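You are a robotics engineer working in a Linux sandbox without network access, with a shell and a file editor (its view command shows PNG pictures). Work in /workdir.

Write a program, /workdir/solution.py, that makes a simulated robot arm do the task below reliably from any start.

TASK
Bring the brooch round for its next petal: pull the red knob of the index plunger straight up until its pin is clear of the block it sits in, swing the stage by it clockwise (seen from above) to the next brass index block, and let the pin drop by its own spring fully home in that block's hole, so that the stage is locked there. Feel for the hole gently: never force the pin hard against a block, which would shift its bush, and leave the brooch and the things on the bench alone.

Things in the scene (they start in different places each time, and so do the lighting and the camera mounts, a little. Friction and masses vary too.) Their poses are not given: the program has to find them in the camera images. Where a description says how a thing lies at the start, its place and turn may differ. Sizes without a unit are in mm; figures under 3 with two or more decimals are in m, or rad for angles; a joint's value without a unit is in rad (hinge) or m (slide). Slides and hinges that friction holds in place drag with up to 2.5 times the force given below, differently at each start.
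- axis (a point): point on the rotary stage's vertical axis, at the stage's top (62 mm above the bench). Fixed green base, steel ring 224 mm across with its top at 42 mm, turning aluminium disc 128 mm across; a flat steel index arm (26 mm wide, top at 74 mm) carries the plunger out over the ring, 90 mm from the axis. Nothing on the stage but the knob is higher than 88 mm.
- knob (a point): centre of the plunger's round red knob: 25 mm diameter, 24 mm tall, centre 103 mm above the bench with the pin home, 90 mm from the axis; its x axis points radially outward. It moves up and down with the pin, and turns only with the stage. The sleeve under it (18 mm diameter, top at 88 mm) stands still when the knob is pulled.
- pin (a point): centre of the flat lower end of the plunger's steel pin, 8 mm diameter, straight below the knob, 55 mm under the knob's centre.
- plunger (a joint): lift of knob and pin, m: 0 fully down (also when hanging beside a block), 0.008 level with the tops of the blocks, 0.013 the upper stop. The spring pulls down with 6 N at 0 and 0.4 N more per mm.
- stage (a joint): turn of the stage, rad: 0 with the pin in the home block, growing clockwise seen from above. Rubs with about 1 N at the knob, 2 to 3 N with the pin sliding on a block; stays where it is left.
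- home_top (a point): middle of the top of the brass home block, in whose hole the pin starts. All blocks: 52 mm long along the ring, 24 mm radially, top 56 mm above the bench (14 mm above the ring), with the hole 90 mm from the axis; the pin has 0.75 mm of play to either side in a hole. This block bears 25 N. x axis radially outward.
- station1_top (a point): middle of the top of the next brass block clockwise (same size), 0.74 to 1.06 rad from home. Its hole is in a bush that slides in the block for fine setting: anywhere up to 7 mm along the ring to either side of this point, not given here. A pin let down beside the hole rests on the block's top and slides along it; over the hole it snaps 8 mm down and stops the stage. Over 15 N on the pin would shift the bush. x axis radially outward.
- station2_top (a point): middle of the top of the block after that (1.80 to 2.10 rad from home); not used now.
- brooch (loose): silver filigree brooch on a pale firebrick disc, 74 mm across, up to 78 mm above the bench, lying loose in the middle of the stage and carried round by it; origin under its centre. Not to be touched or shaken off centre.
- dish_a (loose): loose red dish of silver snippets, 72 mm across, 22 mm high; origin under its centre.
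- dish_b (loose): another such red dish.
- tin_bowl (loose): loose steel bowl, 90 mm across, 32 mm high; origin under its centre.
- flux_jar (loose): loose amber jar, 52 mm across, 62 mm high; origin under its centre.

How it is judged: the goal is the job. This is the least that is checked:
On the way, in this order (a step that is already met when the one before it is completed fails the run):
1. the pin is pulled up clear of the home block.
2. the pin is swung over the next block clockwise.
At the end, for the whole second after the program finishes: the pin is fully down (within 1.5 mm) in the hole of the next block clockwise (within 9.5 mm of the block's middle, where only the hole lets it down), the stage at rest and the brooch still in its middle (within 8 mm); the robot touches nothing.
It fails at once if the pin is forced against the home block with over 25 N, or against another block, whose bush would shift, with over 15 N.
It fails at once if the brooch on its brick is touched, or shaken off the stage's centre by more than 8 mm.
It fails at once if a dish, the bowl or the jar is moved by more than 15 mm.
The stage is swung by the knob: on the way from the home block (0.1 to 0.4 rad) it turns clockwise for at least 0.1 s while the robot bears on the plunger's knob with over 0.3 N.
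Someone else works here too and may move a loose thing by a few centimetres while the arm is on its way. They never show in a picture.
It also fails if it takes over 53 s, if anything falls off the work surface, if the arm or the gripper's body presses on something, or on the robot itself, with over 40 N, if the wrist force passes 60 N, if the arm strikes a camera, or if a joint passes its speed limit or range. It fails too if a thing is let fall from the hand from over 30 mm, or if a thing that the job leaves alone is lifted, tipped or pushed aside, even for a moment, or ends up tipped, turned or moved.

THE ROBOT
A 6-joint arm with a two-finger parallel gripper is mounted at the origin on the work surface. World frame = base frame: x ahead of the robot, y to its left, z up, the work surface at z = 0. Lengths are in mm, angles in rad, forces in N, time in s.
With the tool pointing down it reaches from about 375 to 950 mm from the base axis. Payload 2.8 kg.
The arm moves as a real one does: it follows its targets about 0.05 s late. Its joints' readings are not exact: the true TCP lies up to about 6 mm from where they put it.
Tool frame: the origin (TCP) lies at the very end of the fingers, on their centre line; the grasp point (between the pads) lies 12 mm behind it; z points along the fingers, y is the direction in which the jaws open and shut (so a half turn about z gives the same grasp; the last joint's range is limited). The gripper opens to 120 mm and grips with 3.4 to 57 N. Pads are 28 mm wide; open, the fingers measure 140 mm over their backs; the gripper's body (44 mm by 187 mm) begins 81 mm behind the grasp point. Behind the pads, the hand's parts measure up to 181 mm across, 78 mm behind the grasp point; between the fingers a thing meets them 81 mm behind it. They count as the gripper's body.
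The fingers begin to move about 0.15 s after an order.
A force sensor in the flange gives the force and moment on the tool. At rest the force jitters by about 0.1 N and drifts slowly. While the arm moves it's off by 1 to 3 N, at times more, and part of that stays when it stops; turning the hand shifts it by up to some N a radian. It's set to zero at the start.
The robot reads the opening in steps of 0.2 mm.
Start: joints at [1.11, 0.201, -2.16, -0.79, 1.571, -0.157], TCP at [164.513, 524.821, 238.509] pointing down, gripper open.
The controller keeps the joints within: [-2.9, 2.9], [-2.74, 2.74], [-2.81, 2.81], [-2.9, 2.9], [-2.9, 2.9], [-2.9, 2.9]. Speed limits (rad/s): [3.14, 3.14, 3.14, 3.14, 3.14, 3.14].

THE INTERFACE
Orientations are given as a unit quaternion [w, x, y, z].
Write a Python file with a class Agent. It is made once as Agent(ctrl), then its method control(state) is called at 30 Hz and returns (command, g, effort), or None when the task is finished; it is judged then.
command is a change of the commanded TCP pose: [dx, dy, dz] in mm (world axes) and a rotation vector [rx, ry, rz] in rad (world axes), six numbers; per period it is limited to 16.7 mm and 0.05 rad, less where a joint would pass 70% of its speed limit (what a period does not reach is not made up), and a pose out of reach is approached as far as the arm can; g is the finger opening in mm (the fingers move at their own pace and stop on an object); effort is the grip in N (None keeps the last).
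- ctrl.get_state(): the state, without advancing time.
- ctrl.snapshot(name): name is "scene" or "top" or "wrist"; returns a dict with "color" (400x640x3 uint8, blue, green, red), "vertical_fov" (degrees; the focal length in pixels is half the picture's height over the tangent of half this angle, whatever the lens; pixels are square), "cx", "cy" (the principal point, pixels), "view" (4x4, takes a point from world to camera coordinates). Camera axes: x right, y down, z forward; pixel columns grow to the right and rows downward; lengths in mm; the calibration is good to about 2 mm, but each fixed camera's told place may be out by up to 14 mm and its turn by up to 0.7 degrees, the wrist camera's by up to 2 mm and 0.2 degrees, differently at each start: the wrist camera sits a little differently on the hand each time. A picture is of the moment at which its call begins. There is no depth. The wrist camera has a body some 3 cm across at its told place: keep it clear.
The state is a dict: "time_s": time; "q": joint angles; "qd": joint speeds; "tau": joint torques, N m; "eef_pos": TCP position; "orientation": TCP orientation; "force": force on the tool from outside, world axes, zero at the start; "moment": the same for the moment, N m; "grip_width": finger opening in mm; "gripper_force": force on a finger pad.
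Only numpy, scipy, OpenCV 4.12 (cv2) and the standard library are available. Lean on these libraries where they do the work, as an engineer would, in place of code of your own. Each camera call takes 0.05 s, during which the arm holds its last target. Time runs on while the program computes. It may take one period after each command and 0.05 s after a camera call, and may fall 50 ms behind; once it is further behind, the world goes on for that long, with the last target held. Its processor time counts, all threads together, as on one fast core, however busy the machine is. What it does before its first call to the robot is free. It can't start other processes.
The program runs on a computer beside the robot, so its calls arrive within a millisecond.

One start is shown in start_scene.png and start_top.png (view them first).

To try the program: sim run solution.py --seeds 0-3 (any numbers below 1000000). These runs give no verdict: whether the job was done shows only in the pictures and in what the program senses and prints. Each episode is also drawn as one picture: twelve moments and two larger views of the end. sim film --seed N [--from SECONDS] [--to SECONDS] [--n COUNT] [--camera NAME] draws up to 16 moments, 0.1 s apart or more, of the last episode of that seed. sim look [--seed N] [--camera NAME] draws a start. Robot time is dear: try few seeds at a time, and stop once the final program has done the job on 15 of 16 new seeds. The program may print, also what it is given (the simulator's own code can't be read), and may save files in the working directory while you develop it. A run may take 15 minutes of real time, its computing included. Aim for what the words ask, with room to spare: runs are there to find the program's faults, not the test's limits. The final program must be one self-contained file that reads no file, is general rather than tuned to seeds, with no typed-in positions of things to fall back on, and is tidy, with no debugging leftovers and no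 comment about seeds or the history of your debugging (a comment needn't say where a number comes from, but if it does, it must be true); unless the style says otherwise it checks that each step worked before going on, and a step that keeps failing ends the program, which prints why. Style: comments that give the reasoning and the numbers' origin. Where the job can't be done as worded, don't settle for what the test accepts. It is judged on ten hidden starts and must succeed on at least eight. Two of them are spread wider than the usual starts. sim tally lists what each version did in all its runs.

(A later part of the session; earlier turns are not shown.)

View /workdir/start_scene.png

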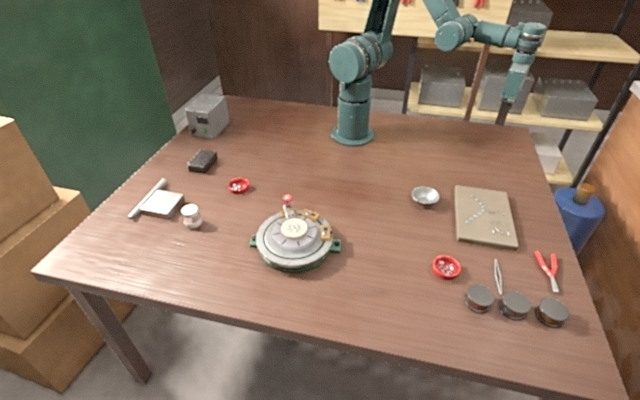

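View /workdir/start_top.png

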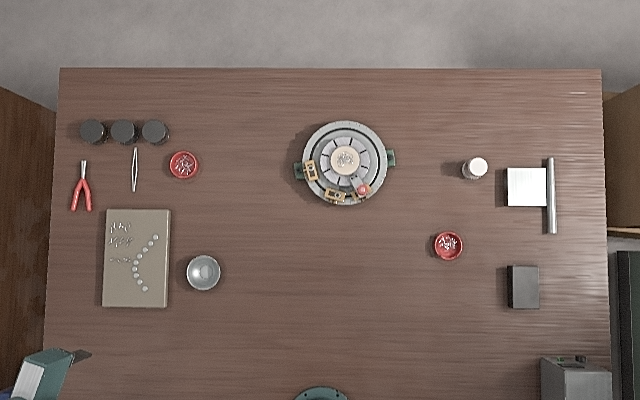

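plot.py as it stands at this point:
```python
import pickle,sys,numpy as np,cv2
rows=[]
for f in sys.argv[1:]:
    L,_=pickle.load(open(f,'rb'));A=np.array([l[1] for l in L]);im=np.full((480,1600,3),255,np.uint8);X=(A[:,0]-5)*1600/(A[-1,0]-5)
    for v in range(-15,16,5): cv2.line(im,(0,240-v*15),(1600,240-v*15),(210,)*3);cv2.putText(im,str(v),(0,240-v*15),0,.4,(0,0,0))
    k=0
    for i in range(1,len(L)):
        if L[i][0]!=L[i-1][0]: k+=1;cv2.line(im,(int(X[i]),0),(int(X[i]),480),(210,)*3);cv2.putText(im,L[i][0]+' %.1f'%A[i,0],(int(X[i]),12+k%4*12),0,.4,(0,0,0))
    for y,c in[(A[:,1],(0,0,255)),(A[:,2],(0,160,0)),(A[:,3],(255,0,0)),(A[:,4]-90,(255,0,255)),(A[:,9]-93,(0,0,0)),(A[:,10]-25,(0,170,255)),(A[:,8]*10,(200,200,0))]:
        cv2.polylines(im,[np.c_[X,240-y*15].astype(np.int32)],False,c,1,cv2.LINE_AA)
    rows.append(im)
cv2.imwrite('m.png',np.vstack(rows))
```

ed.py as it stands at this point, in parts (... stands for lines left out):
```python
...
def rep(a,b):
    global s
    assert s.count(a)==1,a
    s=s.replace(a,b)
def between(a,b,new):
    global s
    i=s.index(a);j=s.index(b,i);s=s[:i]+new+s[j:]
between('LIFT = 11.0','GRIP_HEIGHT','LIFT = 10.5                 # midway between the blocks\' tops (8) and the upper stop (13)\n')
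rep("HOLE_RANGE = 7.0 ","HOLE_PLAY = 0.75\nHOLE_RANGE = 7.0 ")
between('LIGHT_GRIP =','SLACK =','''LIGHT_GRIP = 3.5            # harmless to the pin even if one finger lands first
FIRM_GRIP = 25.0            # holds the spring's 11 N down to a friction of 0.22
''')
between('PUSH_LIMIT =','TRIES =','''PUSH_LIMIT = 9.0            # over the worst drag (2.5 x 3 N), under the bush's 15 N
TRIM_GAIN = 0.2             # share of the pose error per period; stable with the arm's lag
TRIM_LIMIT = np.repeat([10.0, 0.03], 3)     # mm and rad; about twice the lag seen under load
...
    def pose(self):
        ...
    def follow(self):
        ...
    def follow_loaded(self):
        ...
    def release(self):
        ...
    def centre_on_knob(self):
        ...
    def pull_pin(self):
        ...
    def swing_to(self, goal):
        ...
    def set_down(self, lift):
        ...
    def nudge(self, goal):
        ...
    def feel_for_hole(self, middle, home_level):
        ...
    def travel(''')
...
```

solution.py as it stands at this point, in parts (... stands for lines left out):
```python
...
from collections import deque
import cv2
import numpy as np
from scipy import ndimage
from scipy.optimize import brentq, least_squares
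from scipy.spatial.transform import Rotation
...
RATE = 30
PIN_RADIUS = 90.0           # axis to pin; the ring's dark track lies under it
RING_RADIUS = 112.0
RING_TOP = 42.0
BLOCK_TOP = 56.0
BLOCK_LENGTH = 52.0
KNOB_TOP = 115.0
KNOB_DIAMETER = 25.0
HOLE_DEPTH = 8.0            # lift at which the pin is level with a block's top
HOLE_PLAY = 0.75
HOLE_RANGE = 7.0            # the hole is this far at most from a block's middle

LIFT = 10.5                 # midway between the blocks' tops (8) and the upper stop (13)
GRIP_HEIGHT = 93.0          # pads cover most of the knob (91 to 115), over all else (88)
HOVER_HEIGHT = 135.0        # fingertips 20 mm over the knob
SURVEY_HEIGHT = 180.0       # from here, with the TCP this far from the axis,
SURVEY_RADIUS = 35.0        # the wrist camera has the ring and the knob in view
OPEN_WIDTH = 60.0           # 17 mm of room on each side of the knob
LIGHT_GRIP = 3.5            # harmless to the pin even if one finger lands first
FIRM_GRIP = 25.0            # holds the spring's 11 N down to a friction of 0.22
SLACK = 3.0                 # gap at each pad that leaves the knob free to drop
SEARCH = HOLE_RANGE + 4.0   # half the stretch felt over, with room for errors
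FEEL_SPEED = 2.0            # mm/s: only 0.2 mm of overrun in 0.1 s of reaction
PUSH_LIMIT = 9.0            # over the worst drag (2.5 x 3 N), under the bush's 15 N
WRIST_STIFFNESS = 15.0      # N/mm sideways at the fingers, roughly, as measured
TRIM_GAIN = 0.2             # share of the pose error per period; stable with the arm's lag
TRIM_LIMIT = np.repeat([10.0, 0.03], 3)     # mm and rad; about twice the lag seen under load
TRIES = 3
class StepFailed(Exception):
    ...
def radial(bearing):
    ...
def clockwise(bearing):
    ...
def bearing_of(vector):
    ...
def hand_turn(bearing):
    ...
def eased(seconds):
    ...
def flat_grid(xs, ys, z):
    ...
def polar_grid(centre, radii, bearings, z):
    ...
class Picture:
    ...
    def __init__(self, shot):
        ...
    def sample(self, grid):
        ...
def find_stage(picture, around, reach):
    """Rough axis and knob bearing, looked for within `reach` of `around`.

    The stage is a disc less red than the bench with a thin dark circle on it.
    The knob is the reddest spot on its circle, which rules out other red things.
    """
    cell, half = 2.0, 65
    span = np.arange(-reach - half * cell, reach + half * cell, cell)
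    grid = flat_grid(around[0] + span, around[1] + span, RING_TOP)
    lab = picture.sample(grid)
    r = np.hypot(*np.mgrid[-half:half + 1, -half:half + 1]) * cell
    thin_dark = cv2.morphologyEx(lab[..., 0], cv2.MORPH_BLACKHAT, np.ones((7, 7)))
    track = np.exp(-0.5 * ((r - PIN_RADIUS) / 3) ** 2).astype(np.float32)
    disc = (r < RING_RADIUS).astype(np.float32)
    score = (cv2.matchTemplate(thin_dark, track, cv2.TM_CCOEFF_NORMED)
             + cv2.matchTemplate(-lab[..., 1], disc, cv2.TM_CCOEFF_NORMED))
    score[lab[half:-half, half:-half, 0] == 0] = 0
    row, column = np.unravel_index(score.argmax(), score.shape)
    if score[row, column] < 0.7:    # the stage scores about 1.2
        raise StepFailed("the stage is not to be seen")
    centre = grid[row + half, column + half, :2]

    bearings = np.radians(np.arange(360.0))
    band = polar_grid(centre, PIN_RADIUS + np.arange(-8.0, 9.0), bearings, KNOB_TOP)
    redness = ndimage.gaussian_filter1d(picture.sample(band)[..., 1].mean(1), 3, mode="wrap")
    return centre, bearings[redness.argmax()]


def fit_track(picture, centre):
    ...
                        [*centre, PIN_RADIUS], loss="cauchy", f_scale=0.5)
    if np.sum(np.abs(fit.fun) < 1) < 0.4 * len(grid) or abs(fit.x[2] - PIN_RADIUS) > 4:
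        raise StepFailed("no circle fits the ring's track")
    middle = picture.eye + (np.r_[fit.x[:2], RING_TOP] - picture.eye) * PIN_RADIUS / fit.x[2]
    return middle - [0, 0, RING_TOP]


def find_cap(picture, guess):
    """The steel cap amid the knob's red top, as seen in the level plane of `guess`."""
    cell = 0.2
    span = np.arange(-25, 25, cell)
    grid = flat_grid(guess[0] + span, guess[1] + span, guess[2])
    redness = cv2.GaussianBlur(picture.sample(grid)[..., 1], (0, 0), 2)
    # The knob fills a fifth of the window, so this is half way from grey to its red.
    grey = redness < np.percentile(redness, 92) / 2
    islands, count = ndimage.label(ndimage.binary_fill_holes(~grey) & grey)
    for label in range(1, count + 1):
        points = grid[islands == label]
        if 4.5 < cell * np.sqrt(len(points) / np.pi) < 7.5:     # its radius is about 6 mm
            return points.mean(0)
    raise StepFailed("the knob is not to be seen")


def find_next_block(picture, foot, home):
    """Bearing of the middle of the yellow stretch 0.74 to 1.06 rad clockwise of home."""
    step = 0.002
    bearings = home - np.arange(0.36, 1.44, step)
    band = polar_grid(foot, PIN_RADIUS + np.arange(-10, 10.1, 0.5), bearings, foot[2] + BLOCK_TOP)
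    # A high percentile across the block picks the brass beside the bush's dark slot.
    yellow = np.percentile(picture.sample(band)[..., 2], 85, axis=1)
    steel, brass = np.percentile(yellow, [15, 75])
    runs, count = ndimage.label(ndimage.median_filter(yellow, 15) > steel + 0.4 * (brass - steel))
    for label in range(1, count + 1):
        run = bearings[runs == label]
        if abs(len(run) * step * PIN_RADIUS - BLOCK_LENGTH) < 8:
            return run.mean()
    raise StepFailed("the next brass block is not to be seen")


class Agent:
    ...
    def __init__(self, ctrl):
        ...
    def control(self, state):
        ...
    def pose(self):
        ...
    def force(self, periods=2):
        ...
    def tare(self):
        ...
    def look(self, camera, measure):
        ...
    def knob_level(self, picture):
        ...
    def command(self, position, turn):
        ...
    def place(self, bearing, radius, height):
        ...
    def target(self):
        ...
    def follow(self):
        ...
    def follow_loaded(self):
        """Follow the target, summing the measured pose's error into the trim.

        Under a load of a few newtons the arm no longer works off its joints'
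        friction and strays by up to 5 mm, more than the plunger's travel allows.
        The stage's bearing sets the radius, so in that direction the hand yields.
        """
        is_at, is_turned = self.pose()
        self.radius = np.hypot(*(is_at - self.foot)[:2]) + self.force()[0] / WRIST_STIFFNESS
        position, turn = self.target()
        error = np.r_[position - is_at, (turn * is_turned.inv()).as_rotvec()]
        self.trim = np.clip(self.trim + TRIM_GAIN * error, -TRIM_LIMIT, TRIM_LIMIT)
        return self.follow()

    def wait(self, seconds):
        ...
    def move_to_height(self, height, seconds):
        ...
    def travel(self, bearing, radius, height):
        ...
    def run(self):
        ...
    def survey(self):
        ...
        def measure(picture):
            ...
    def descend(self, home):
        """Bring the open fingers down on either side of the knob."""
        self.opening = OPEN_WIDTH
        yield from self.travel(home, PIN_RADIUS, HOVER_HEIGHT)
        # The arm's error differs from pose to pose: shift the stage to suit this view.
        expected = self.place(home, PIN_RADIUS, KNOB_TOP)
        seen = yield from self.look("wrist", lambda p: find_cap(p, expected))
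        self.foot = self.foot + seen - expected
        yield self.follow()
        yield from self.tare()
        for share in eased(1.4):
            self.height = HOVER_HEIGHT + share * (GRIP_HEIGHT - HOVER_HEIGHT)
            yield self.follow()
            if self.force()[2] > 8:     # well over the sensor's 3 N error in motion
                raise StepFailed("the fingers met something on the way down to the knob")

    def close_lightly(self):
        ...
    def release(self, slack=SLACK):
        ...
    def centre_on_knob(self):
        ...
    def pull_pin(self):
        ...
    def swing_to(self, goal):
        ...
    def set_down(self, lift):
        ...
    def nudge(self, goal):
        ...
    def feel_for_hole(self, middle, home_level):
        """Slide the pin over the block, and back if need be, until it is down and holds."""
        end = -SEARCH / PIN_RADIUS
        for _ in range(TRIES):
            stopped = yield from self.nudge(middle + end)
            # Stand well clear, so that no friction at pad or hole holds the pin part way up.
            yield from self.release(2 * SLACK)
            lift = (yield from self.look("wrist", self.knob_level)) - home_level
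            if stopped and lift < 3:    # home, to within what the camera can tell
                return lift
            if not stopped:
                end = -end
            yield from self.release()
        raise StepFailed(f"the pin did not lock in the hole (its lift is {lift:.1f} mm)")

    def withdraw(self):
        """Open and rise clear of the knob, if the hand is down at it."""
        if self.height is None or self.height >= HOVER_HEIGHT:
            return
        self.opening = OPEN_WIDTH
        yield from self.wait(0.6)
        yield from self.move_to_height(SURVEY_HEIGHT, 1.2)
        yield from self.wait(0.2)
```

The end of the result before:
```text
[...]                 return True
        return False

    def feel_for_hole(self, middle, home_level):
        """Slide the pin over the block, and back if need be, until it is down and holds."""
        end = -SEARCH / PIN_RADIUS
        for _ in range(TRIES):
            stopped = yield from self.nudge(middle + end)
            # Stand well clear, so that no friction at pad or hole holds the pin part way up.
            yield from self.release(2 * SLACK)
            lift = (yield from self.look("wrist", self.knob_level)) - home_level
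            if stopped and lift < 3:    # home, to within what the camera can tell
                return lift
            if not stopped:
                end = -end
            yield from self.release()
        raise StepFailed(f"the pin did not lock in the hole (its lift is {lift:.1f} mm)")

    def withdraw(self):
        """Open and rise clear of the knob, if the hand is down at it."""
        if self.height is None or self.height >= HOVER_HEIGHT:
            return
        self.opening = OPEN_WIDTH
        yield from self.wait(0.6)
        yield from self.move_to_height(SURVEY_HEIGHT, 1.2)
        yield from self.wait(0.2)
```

```bash
cd /workdir; cat > ed3.py <<'E'
exec(open('ed.py').read().split("between('LIFT")[0])
rep('''        self.opening = OPEN_WIDTH
        yield from self.wait(0.6)
''','''        yield from self.release((OPEN_WIDTH - KNOB_DIAMETER) / 2)
''')
rep("The stage's bearing sets the radius, so","The index arm sets the radius, so")
open('solution.py','w').write(s)
E
python3 ed3.py; cat solution.py tail.py > dbg.py; sim run dbg.py --seeds 10-15 | grep -v drawn
cat > summ.py <<'E'
import pickle,sys,numpy as np
for f in sys.argv[1:]:
    L,_=pickle.load(open(f,'rb'));G=lambda n:np.array([l[1] for l in L if l[0].startswith(n)])
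    c,p,s,d,n=map(G,['centre_on_knob/cl','pull','swing','set_down','feel']);n=n[45:]
    print(f,'centre %.1f pull %.1f | swing along %.1f rad %.1f z %.1f..%.1f Fz %.1f | set up %.1f | nudge along %.1f up %.1f'%(abs(c[:,2]).max(),abs(p[:,2]).max(),abs(s[:,2]).max(),abs(s[:,1]).max(),s[:,9].min()-93,s[:,9].max()-93,s[:,3].min(),d[:,3].max(),abs(n[:,2]).max(),n[:,3].max()))
E
python3 summ.py $(ls -tr d/L_*|tail -10)
cat > stress.py <<'E'
import glob,pickle,collections
from solution import *
rng=np.random.default_rng(0);fails=collections.Counter();E=[];N=0
def mk(d,g=None):
    p=Picture.__new__(Picture);p.__dict__.update(d)
    if g is not None:
        b=cv2.cvtColor(p.lab,cv2.COLOR_Lab2BGR);p.lab=cv2.cvtColor(np.clip(b*g+rng.normal(0,.015,b.shape),0,1).astype(np.float32),cv2.COLOR_BGR2Lab)
    return p
def go(S,g):
    p=mk(S[0][1],g);c,b0=find_stage(p,p.eye,450);p=mk(S[1][1],g);c,b=find_stage(p,c,50);f=fit_track(p,c)
    arm=find_cap(p,f+90*radial(b)+[0,0,115])-f;h=bearing_of(arm);m=find_next_block(p,f,h)
    k=[find_cap(mk(S[i][1],g),f+90*radial(a)+[0,0,120])[0] for i,a in[(2,h),(3,h),(4,h),(-1,m)]]
    return np.r_[f,h*90,m*90,k,b0],np.hypot(*arm[:2])
for f in glob.glob('d/L_*'):
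    L,S=pickle.load(open(f,'rb'))
    if len(S)<7: continue
    r,d=go(S,None);print(round(d,1),end=' ')
    for k in(.45,.7,1,1.25,1.5):
      for _ in range(2):
        N+=1
        try: E.append(abs(go(S,k*rng.uniform(.88,1.12,3))[0]-r))
        except StepFailed as e: fails[str(e),k]+=1
print(N,fails,np.max(E,0).round(2))
E
python3 stress.py
```

```text
seed 10: ran (34.46 s, 0.11 s of it while the program computed)
  peaks (forces smoothed over 0.04 s; joint_speed as a share of its limit): {'wrist_N': 14.84, 'joint_speed': 0.23}
  printed:
    0.0 top [604.31 -53.61   3.02] | 3.6 wrist [609.94 -61.12   3.45   3.03   0.95] | 5.0 wrist [520.35 -50.45 118.45] | 8.8 wrist 114.73 | 11.6 wrist 125.17 | 16.8 wrist 124.15 | 31.2 wrist 113.38 | Locked in the next block (pin lift by camera: -0.3 mm).
    d/L_609_-60.pk
seed 11: ran (29.03 s, 0.12 s of it while the program computed)
  peaks (forces smoothed over 0.04 s; joint_speed as a share of its limit): {'wrist_N': 15.27, 'joint_speed': 0.23}
  printed:
    0.0 top [508.35  47.29   2.67] | 3.2 wrist [524.01  40.99   3.29   2.7    0.89] | 4.5 wrist [442.52  80.44 118.29] | 8.3 wrist 115.0 | 11.2 wrist 124.81 | 16.2 wrist 127.5 | 25.8 wrist 118.1 | Locked in the next block (pin lift by camera: 0.4 mm).
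    d/L_523_41.pk
seed 12: ran (30.07 s, 0.12 s of it while the program computed)
  peaks (forces smoothed over 0.04 s; joint_speed as a share of its limit): {'wrist_N': 14.9, 'joint_speed': 0.21}
  printed:
    0.0 top [601.46 150.87   3.28] | 3.1 wrist [605.08 136.52   5.95  -2.96   0.88] | 4.5 wrist [516.35 120.98 120.95] | 8.3 wrist 114.43 | 11.2 wrist 124.94 | 16.1 wrist 124.73 | 26.8 wrist 114.1 | Locked in the next block (pin lift by camera: -0.1 mm).
    d/L_604_136.pk
seed 13: ran (33.67 s, 0.12 s of it while the program computed)
  peaks (forces smoothed over 0.04 s; joint_speed as a share of its limit): {'wrist_N': 19.04, 'joint_speed': 0.22}
  printed:
    0.0 top [655.32 163.54   3.47] | 3.2 wrist [643.09 146.3    5.91  -2.79   0.79] | 4.7 wrist [558.37 115.44 120.91] | 8.4 wrist 114.4 | 11.3 wrist 125.27 | 15.9 wrist 127.37 | 30.4 wrist 117.65 | Locked in the next block (pin lift by camera: 1.2 mm).
    d/L_642_146.pk
seed 14: ran (33.13 s, 0.08 s of it while the program computed)
  peaks (forces smoothed over 0.04 s; joint_speed as a share of its limit): {'wrist_N': 12.71, 'joint_speed': 0.22}
  printed:
    0.0 top [655.4   22.38   4.33] | 3.6 wrist [656.71   4.38   5.3   -1.93   1.04] | 5.0 wrist [624.87 -79.52 120.3 ] | 8.8 wrist 114.41 | 11.7 wrist 125.21 | 17.3 wrist 125.24 | 29.9 wrist 114.7 | Locked in the next block (pin lift by camera: 0.3 mm).
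    d/L_656_4.pk
seed 15: ran (31.77 s, 0.08 s of it while the program computed)
  peaks (forces smoothed over 0.04 s; joint_speed as a share of its limit): {'wrist_N': 13.58, 'joint_speed': 0.23}
  printed:
    0.0 top [561.44 -28.48   2.97] | 3.4 wrist [560.72 -34.03   5.5    3.01   0.79] | 4.8 wrist [471.83 -22.16 120.5 ] | 8.6 wrist 114.23 | 11.5 wrist 124.63 | 16.0 wrist 122.96 | 28.5 wrist 112.04 | Locked in the next block (pin lift by camera: -0.5 mm).
    d/L_561_-33.pk
6 run
d/L_559_110.pk centre 1.2 pull 2.7 | swing along 7.2 rad 9.8 z 9.3..11.8 Fz -12.2 | set up 0.6 | nudge along 7.0 up 2.7
d/L_637_28.pk centre 6.4 pull 5.3 | swing along 2.8 rad 1.5 z 10.4..11.1 Fz -12.3 | set up 1.0 | nudge along 6.3 up 1.2
d/L_508_-51.pk centre 1.5 pull 2.2 | swing along 3.2 rad 9.2 z 9.7..11.7 Fz -12.0 | set up 0.6 | nudge along 6.6 up 3.5
d/L_524_-156.pk centre 1.2 pull 2.4 | swing along 3.5 rad 2.9 z 9.2..11.1 Fz -12.2 | set up 0.2 | nudge along 6.7 up 0.7
d/L_523_41.pk centre 1.5 pull 4.6 | swing along 2.6 rad 8.4 z 10.1..12.4 Fz -11.9 | set up 0.9 | nudge along 6.4 up 3.7
d/L_604_136.pk centre 0.8 pull 1.7 | swing along 3.0 rad 10.1 z 9.8..12.3 Fz -12.2 | set up 1.1 | nudge along 7.2 up 4.1
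d/L_642_146.pk centre 2.0 pull 2.2 | swing along 3.3 rad 14.2 z 9.8..12.3 Fz -12.4 | set up 0.9 | nudge along 7.0 up 4.3
d/L_609_-60.pk centre 2.2 pull 4.6 | swing along 3.2 rad 9.5 z 9.4..12.2 Fz -12.3 | set up -0.1 | nudge along 6.8 up 5.9
d/L_656_4.pk centre 1.1 pull 2.5 | swing along 2.8 rad 7.4 z 8.9..11.1 Fz -11.7 | set up 0.6 | nudge along 6.2 up 1.9
d/L_561_-33.pk centre 2.2 pull 4.7 | swing along 4.2 rad 4.9 z 10.4..11.3 Fz -12.1 | set up 0.5 | nudge along 7.1 up 5.2
90.2 90.3 89.8 90.1 89.9 90.2 90.2 89.5 89.9 90.1 100 Counter({('the stage is not to be seen', 0.7): 7, ('the stage is not to be seen', 1): 6, ('the stage is not to be seen', 0.45): 6, ('the stage is not to be seen', 1.25): 2, ('the knob is not to be seen', 1.25): 2, ('the knob is not to be seen', 1.5): 2}) [0.07 0.11 0.25 0.65 0.74 0.74 0.24 0.25 0.4  0.16]
```

```bash
cd /workdir; cat > s2.py <<'E'
src=open('solution.py').read().replace("    if score[row, column] < 0.7:","    print('%.2f/%.2f'%(cv2.matchTemplate(thin_dark, track, cv2.TM_CCOEFF_NORMED)[row,column],score[row,column]),grid[row+half,column+half,:2].round(),end=' ')\n    if False:")
exec(src);exec(open('stress.py').read().replace('from solution import *','').split('def go')[0])
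for f in glob.glob('d/L_*'):
    L,S=pickle.load(open(f,'rb'))
    for g in(None,np.ones(3),rng.uniform(.88,1.12,3)):
        p=mk(S[0][1],g);c,b0=find_stage(p,p.eye,450);find_stage(mk(S[1][1],g),c,50);print('|',end='')
    print()
E
python3 s2.py; python3 plot.py d/L_609_-60.pk d/L_561_-33.pk d/L_656_4.pk
```

View /workdir/m.png

```text
0.67/1.26 [601. 151.] 0.47/0.92 [605. 135.] |0.67/1.20 [601. 151.] 0.46/0.90 [605. 135.] |0.67/1.18 [601. 151.] 0.47/0.92 [605. 135.] |
0.68/1.30 [508.  47.] 0.45/0.89 [524.  41.] |0.67/1.22 [508.  47.] 0.44/0.87 [524.  41.] |0.67/1.39 [508.  47.] 0.45/1.11 [524.  41.] |
0.64/1.19 [627.  47.] 0.44/0.87 [637.  27.] |0.64/1.13 [627.  47.] 0.44/0.85 [637.  27.] |0.65/1.08 [627.  47.] 0.44/0.78 [637.  27.] |
0.64/1.19 [627.  47.] 0.44/0.87 [637.  27.] |0.64/1.14 [627.  47.] 0.43/0.86 [637.  27.] |0.64/0.84 [627.  47.] 0.43/0.62 [637.  27.] |
0.63/1.23 [604. -54.] 0.42/0.81 [610. -62.] |0.63/1.17 [604. -54.] 0.42/0.80 [610. -62.] |0.63/1.02 [604. -54.] 0.42/0.60 [610. -62.] |
0.64/1.20 [550. 117.] 0.47/0.87 [560. 109.] |0.64/1.12 [550. 117.] 0.47/0.86 [560. 109.] |0.64/1.12 [550. 117.] 0.47/0.88 [560. 109.] |
0.66/1.14 [655.  22.] 0.45/0.90 [657.   4.] |0.66/1.08 [655.  22.] 0.45/0.87 [657.   4.] |0.65/1.32 [655.  22.] 0.45/1.15 [657.   4.] |
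0.63/1.25 [518. -45.] 0.48/0.96 [510. -51.] |0.63/1.19 [518. -45.] 0.48/0.93 [510. -51.] |0.63/1.03 [518. -45.] 0.48/0.78 [510. -51.] |
0.66/1.24 [ 524. -164.] 0.48/0.93 [ 524. -158.] |0.66/1.18 [ 524. -164.] 0.48/0.91 [ 524. -158.] |0.66/1.16 [ 524. -164.] 0.48/0.86 [ 524. -158.] |
0.68/1.33 [561. -28.] 0.51/0.96 [561. -34.] |0.68/1.27 [561. -28.] 0.50/0.93 [561. -34.] |0.68/0.98 [561. -28.] 0.50/0.57 [561. -34.] |
0.68/1.40 [655. 164.] 0.48/1.11 [643. 146.] |0.68/1.35 [655. 164.] 0.48/1.09 [643. 146.] |0.68/1.36 [655. 164.] 0.48/1.10 [643. 146.] |
```

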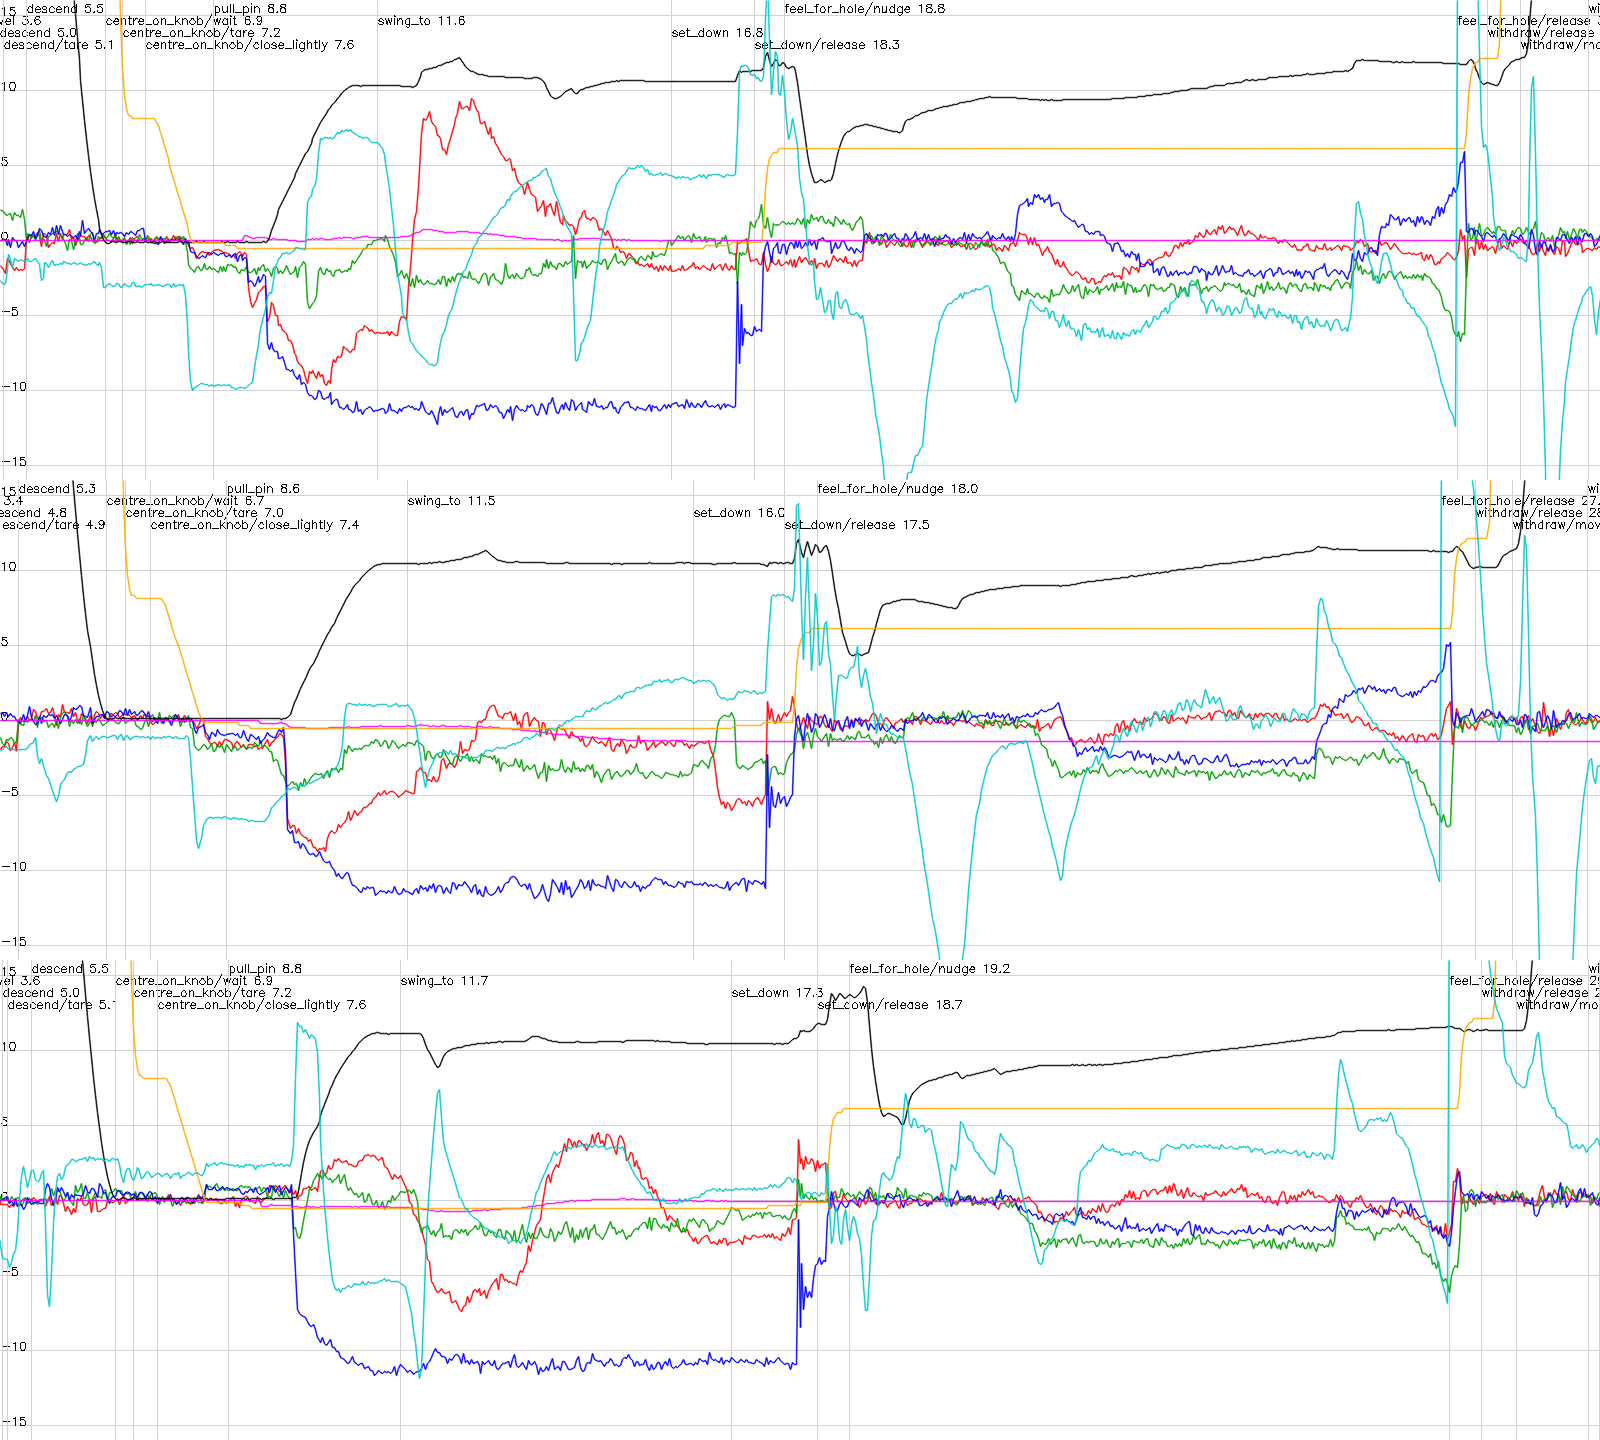

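```bash
cd /workdir; cat > ed4.py <<'E'
exec(open('ed.py').read().split("between('LIFT")[0])
between("    score = (cv2","    score[lab",'''    track_match = cv2.matchTemplate(thin_dark, track, cv2.TM_CCOEFF_NORMED)
    score = track_match + cv2.matchTemplate(-lab[..., 1], disc, cv2.TM_CCOEFF_NORMED) / 2
''')
rep("if score[row, column] < 0.7:    # the stage scores about 1.2","if track_match[row, column] < 0.25:     # the stage's track scores 0.4 to 0.7")
rep("LIFT = 10.5                 # midway between","LIFT = 10.7                 # about midway between")
open('solution.py','w').write(s)
E
python3 ed4.py; python3 stress.py; sim run solution.py --seeds 100-107 | tee r1.txt | grep -v -e drawn -e printed
```

```text
90.2 90.3 89.8 90.1 89.9 90.2 90.2 89.5 89.9 90.1 100 Counter({('the knob is not to be seen', 1.5): 3, ('the next brass block is not to be seen', 1.5): 1, ('the knob is not to be seen', 1.25): 1}) [0.07 0.11 0.24 0.49 0.74 0.4  0.29 0.27 0.3  0.14]
seed 100: ran (29.26 s, 0.11 s of it while the program computed)
  peaks (forces smoothed over 0.04 s; joint_speed as a share of its limit): {'wrist_N': 15.59, 'joint_speed': 0.24}
    Locked in the next block (pin lift by camera: 0.3 mm).
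seed 101: ran (32.12 s, 0.11 s of it while the program computed)
  peaks (forces smoothed over 0.04 s; joint_speed as a share of its limit): {'wrist_N': 12.38, 'joint_speed': 0.25}
    Locked in the next block (pin lift by camera: 0.3 mm).
seed 102: ran (28.44 s, 0.12 s of it while the program computed)
  peaks (forces smoothed over 0.04 s; joint_speed as a share of its limit): {'wrist_N': 14.07, 'joint_speed': 0.24}
    Locked in the next block (pin lift by camera: -0.2 mm).
seed 103: ran (34.28 s, 0.1 s of it while the program computed)
  peaks (forces smoothed over 0.04 s; joint_speed as a share of its limit): {'wrist_N': 12.41, 'joint_speed': 0.22}
    Locked in the next block (pin lift by camera: 1.0 mm).
seed 104: ran (20.01 s, 0.07 s of it while the program computed)
  peaks (forces smoothed over 0.04 s; joint_speed as a share of its limit): {'wrist_N': 13.72, 'joint_speed': 0.23}
    Stopped: the knob is not to be seen.
seed 105: ran (30.08 s, 0.1 s of it while the program computed)
  peaks (forces smoothed over 0.04 s; joint_speed as a share of its limit): {'wrist_N': 14.97, 'joint_speed': 0.23}
    Locked in the next block (pin lift by camera: 0.1 mm).
seed 106: ran (35.75 s, 0.1 s of it while the program computed)
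  peaks (forces smoothed over 0.04 s; joint_speed as a share of its limit): {'wrist_N': 17.56, 'joint_speed': 0.21}
    Locked in the next block (pin lift by camera: 0.3 mm).
seed 107: ran (34.11 s, 0.11 s of it while the program computed)
  peaks (forces smoothed over 0.04 s; joint_speed as a share of its limit): {'wrist_N': 12.91, 'joint_speed': 0.24}
    Locked in the next block (pin lift by camera: -1.7 mm).
8 run
```

```bash
cd /workdir; f=$(sim film --seed 104 --from 12 --to 18 --n 6 --camera wrist | grep -o '/workdir.*png'); cp $f m.png
```

View /workdir/m.png

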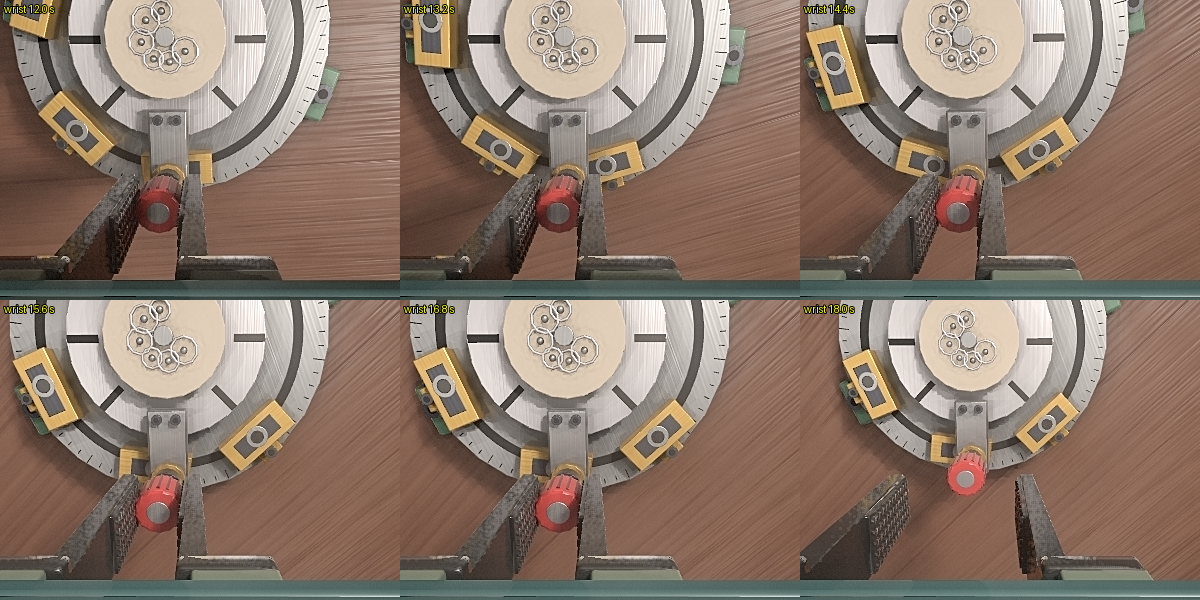

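```bash
cd /workdir; cp solution.py old.py; cat > ed5.py <<'E'
exec(open('ed.py').read().split("between('LIFT")[0])
between("def find_cap","def find_next_block",'''def find_cap(picture, guess):
    """The steel cap amid the knob's red top, as seen in the level plane of `guess`.

    It is where a ring is reddest compared with the disc inside it. Averaging over
    the whole ring makes this hold when a highlight pales part of the knob.
    """
    cell, half = 0.125, 76
    span = np.arange(-28, 28, cell)
    grid = flat_grid(guess[0] + span, guess[1] + span, guess[2])
    r = np.hypot(*np.mgrid[-half:half + 1, -half:half + 1]) * cell
    disc, ring = r < CAP_RADIUS, (r >= CAP_RADIUS) & (r < half * cell)
    kernel = (ring / ring.sum() - disc / disc.sum()).astype(np.float32)
    contrast = cv2.matchTemplate(picture.sample(grid)[..., 1], kernel, cv2.TM_CCORR)
    row, column = np.unravel_index(contrast.argmax(), contrast.shape)
    if contrast[row, column] < 14:      # well under what the knob gives, even in dim light
        raise StepFailed("the knob is not to be seen")
    return grid[row + half, column + half]


''')
rep("LIFT = 10.7 ","CAP_RADIUS = 6.0            # the knob's steel cap, as measured in wrist pictures\nLIFT = 10.7 ")
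open('solution.py','w').write(s)
E
python3 ed5.py; python3 stress.py; cat > s3.py <<'E'
import old,time
exec(open('solution.py').read().replace("    if contrast[row","    print('%.0f'%contrast.max(),end=':')\n    if contrast[row"));exec(open('stress.py').read().replace('from solution import *','').split('def go')[0])
for f in glob.glob('d/L_*'):
    L,S=pickle.load(open(f,'rb'))
    if len(S)<7: continue
    p=mk(S[0][1]);c,b0=find_stage(p,p.eye,450);p=mk(S[1][1]);c,b=find_stage(p,c,50);ft=fit_track(p,c);m=find_next_block(p,ft,b)
    for i,a in[(1,b),(2,b),(3,b),(4,b),(5,m+.12),(6,m)]:
        g=ft+90*radial(a)+[0,0,115+5*(i>2)];p=mk(S[i][1]);t=time.process_time();x=find_cap(p,g);t=time.process_time()-t;print('%.2f'%np.linalg.norm(x-old.find_cap(p,g)),end='  ')
    print(round(t,3))
E
python3 s3.py; cat solution.py tail.py > dbg.py; sim run dbg.py --seeds 104 | grep -v drawn
```

```text
90.1 90.2 89.8 90.0 89.9 89.9 90.1 89.5 89.9 90.0 100 Counter({('the knob is not to be seen', 0.45): 11, ('the next brass block is not to be seen', 1.5): 2, ('the knob is not to be seen', 1.5): 2}) [0.08 0.11 0.25 0.33 0.72 0.41 0.42 0.33 0.44 0.14]
38:0.12  42:0.05  37:0.25  37:0.19  26:0.12  29:0.07  0.01
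35:0.11  34:0.23  27:0.24  28:0.39  33:0.42  38:0.09  0.009
38:0.13  41:0.15  32:0.09  32:0.21  40:0.08  43:0.12  0.009
38:0.11  33:0.29  25:0.20  26:0.34  36:0.44  41:0.05  0.009
37:0.06  35:0.16  28:0.09  29:0.15  24:0.35  29:0.32  0.009
29:0.36  35:0.14  34:0.23  35:0.20  34:0.72  35:0.28  0.009
36:0.11  36:0.25  27:0.28  27:0.34  37:0.14  39:0.04  0.009
38:0.05  34:0.34  27:0.23  27:0.25  26:0.34  31:0.24  0.009
36:0.08  37:0.22  29:0.27  29:0.43  20:0.21  25:0.22  0.009
41:0.08  46:0.09  39:0.18  39:0.36  26:0.28  30:0.13  0.009
seed 104: ran (31.36 s, 0.07 s of it while the program computed)
  peaks (forces smoothed over 0.04 s; joint_speed as a share of its limit): {'wrist_N': 13.88, 'joint_speed': 0.23}
  printed:
    0.0 top [562.99  26.52   3.09] | 3.3 wrist [577.26  16.14   5.12   3.11   0.88] | 4.6 wrist [487.42  19.18 120.12] | 8.4 wrist 114.83 | 11.3 wrist 125.35 | 16.2 wrist 125.33 | 28.1 wrist 115.27 | Locked in the next block (pin lift by camera: 0.5 mm).
    d/L_577_16.pk
1 run
```

```bash
cd /workdir; cat > ed6.py <<'E'
exec(open('ed.py').read().split("between('LIFT")[0])
rep("< 14:      # well under what the knob gives, even in dim light","< 10:      # the knob gives about 20 to 45")
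rep("            if stopped and lift < 3:    # home, to within what the camera can tell\n","            # A free pin is on the block or home, 8 mm apart; the camera is good to about 2 mm.\n            if stopped and lift < HOLE_DEPTH / 2:\n")
open('solution.py','w').write(s)
E
python3 ed6.py; python3 stress.py; sim run solution.py --seeds 200-207 | tee r2.txt | grep -v -e drawn -e printed
```

```text
89.9 90.1 90.2 89.8 90.0 89.9 89.9 90.1 89.5 89.9 90.0 110 Counter({('the knob is not to be seen', 0.45): 2, ('the knob is not to be seen', 1.5): 2, ('the knob is not to be seen', 1.25): 1}) [0.1  0.11 0.32 0.36 0.36 0.43 0.41 0.27 0.41 0.16]
seed 200: ran (35.23 s, 0.12 s of it while the program computed)
  peaks (forces smoothed over 0.04 s; joint_speed as a share of its limit): {'wrist_N': 14.12, 'joint_speed': 0.22}
    Locked in the next block (pin lift by camera: -0.7 mm).
seed 201: ran (29.97 s, 0.12 s of it while the program computed)
  peaks (forces smoothed over 0.04 s; joint_speed as a share of its limit): {'wrist_N': 14.66, 'joint_speed': 0.23}
    Locked in the next block (pin lift by camera: 0.3 mm).
seed 202: ran (34.7 s, 0.12 s of it while the program computed)
  peaks (forces smoothed over 0.04 s; joint_speed as a share of its limit): {'wrist_N': 13.7, 'joint_speed': 0.23}
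    Locked in the next block (pin lift by camera: 0.3 mm).
seed 203: ran (30.9 s, 0.12 s of it while the program computed)
  peaks (forces smoothed over 0.04 s; joint_speed as a share of its limit): {'wrist_N': 14.63, 'joint_speed': 0.22}
    Locked in the next block (pin lift by camera: 0.6 mm).
seed 204: ran (32.41 s, 0.09 s of it while the program computed)
  peaks (forces smoothed over 0.04 s; joint_speed as a share of its limit): {'wrist_N': 14.11, 'joint_speed': 0.2}
    Locked in the next block (pin lift by camera: 0.2 mm).
seed 205: ran (33.06 s, 0.11 s of it while the program computed)
  peaks (forces smoothed over 0.04 s; joint_speed as a share of its limit): {'wrist_N': 14.4, 'joint_speed': 0.21}
    Locked in the next block (pin lift by camera: -1.0 mm).
seed 206: ran (30.6 s, 0.12 s of it while the program computed)
  peaks (forces smoothed over 0.04 s; joint_speed as a share of its limit): {'wrist_N': 14.98, 'joint_speed': 0.22}
    Locked in the next block (pin lift by camera: 0.5 mm).
seed 207: ran (31.26 s, 0.11 s of it while the program computed)
  peaks (forces smoothed over 0.04 s; joint_speed as a share of its limit): {'wrist_N': 14.48, 'joint_speed': 0.24}
    Locked in the next block (pin lift by camera: 0.6 mm).
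8 run
```

```bash
cd /workdir; sim run solution.py --seeds 208-215 | tee r3.txt | grep -v -e drawn -e printed; sim tally; python3 - <<'E'
import cv2,re,numpy as np
F=re.findall(r'/workdir\S+png',open('r2.txt').read()+open('r3.txt').read())
I=[cv2.imread(f)[675:1000,50:490] for f in F]
cv2.imwrite('m.png',np.vstack([np.hstack(I[i:i+4]) for i in range(0,16,4)]))
E
```

View /workdir/m.png

```text
seed 208: ran (34.38 s, 0.1 s of it while the program computed)
  peaks (forces smoothed over 0.04 s; joint_speed as a share of its limit): {'wrist_N': 17.31, 'joint_speed': 0.22}
    Locked in the next block (pin lift by camera: 1.1 mm).
seed 209: ran (38.08 s, 0.12 s of it while the program computed)
  peaks (forces smoothed over 0.04 s; joint_speed as a share of its limit): {'wrist_N': 14.15, 'joint_speed': 0.22}
    Locked in the next block (pin lift by camera: -0.2 mm).
seed 210: ran (29.37 s, 0.12 s of it while the program computed)
  peaks (forces smoothed over 0.04 s; joint_speed as a share of its limit): {'wrist_N': 14.02, 'joint_speed': 0.24}
    Locked in the next block (pin lift by camera: 1.2 mm).
seed 211: ran (35.06 s, 0.11 s of it while the program computed)
  peaks (forces smoothed over 0.04 s; joint_speed as a share of its limit): {'wrist_N': 14.34, 'joint_speed': 0.22}
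    Locked in the next block (pin lift by camera: 1.7 mm).
seed 212: ran (33.27 s, 0.08 s of it while the program computed)
  peaks (forces smoothed over 0.04 s; joint_speed as a share of its limit): {'wrist_N': 15.09, 'joint_speed': 0.22}
    Locked in the next block (pin lift by camera: 1.2 mm).
seed 213: ran (32.55 s, 0.1 s of it while the program computed)
  peaks (forces smoothed over 0.04 s; joint_speed as a share of its limit): {'wrist_N': 13.75, 'joint_speed': 0.24}
    Locked in the next block (pin lift by camera: 1.2 mm).
seed 214: ran (31.72 s, 0.07 s of it while the program computed)
  peaks (forces smoothed over 0.04 s; joint_speed as a share of its limit): {'wrist_N': 12.93, 'joint_speed': 0.25}
    Locked in the next block (pin lift by camera: 0.4 mm).
seed 215: ran (30.57 s, 0.12 s of it while the program computed)
  peaks (forces smoothed over 0.04 s; joint_speed as a share of its limit): {'wrist_N': 12.62, 'joint_speed': 0.23}
    Locked in the next block (pin lift by camera: 1.3 mm).
8 run
version 1, e0.py: 2 runs, on seeds 1-2; peak wrist force 0 N, highest fall 0 mm, largest shift of a thing to be left alone 0 mm
version 2, e1.py: 3 runs, on seeds 1-3; peak wrist force 1 N, highest fall 0 mm, largest shift of a thing to be left alone 0 mm
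version 3, dbg.py: 3 runs, on seeds 1-3; peak wrist force 29 N, highest fall 0 mm, largest shift of a thing to be left alone 0 mm
version 4, dbg.py: 1 runs, on seeds 1; peak wrist force 16 N, highest fall 0 mm, largest shift of a thing to be left alone 0 mm
version 5, dbg.py: 3 runs, on seeds 1-3; peak wrist force 20 N, highest fall 0 mm, largest shift of a thing to be left alone 0 mm
version 6, dbg.py: 4 runs, on seeds 1-4; peak wrist force 15 N, highest fall 0 mm, largest shift of a thing to be left alone 0 mm
version 7, dbg.py: 6 runs, on seeds 10-15; peak wrist force 19 N, highest fall 0 mm, largest shift of a thing to be left alone 0 mm
version 8, solution.py: 8 runs, on seeds 100-107; peak wrist force 18 N, highest fall 0 mm, largest shift of a thing to be left alone 0 mm
version 9, dbg.py: 1 runs, on seeds 104; peak wrist force 14 N, highest fall 0 mm, largest shift of a thing to be left alone 0 mm
version 10, solution.py as it stands: 16 runs, on seeds 200-215; peak wrist force 17 N, highest fall 0 mm, largest shift of a thing to be left alone 0 mm
```

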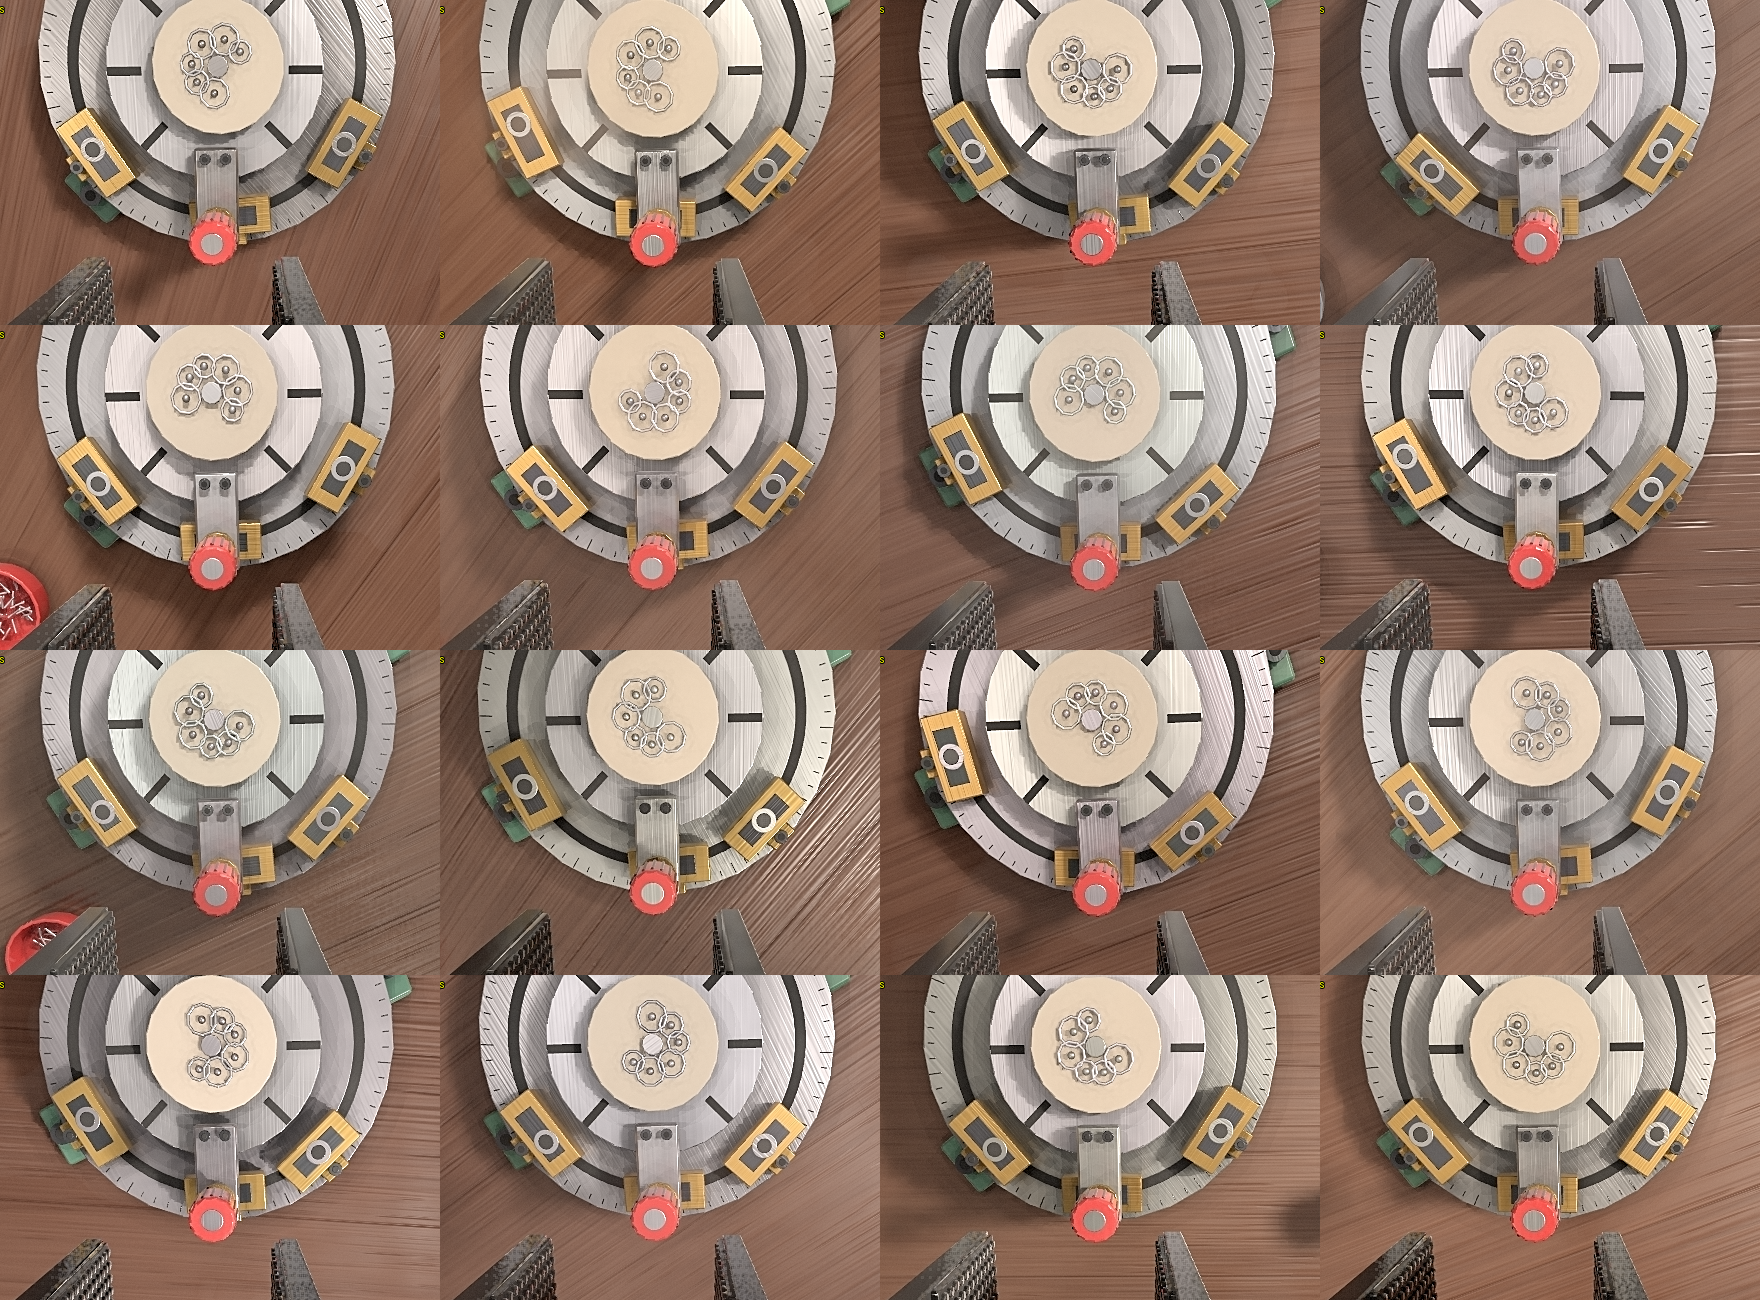

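```bash
cd /workdir; rm -rf d __pycache__ e0.py e1.py t1.py id.py ed.py ed[2-6].py s2.py s3.py stress.py summ.py plot.py tail.py dbg.py old.py m.png r[1-3].txt; ls; grep -n -i -E 'seed|pickle|open\(|print' solution.py; sim tally | tail -1
```

```text
pics
solution.py
start_scene.png
start_top.png
325:            print(f"Locked in the next block (pin lift by camera: {lift:.1f} mm).")
327:            print(f"Stopped: {failure}.")
version 10, solution.py as it stands: 16 runs, on seeds 200-215; peak wrist force 17 N, highest fall 0 mm, largest shift of a thing to be left alone 0 mm
```

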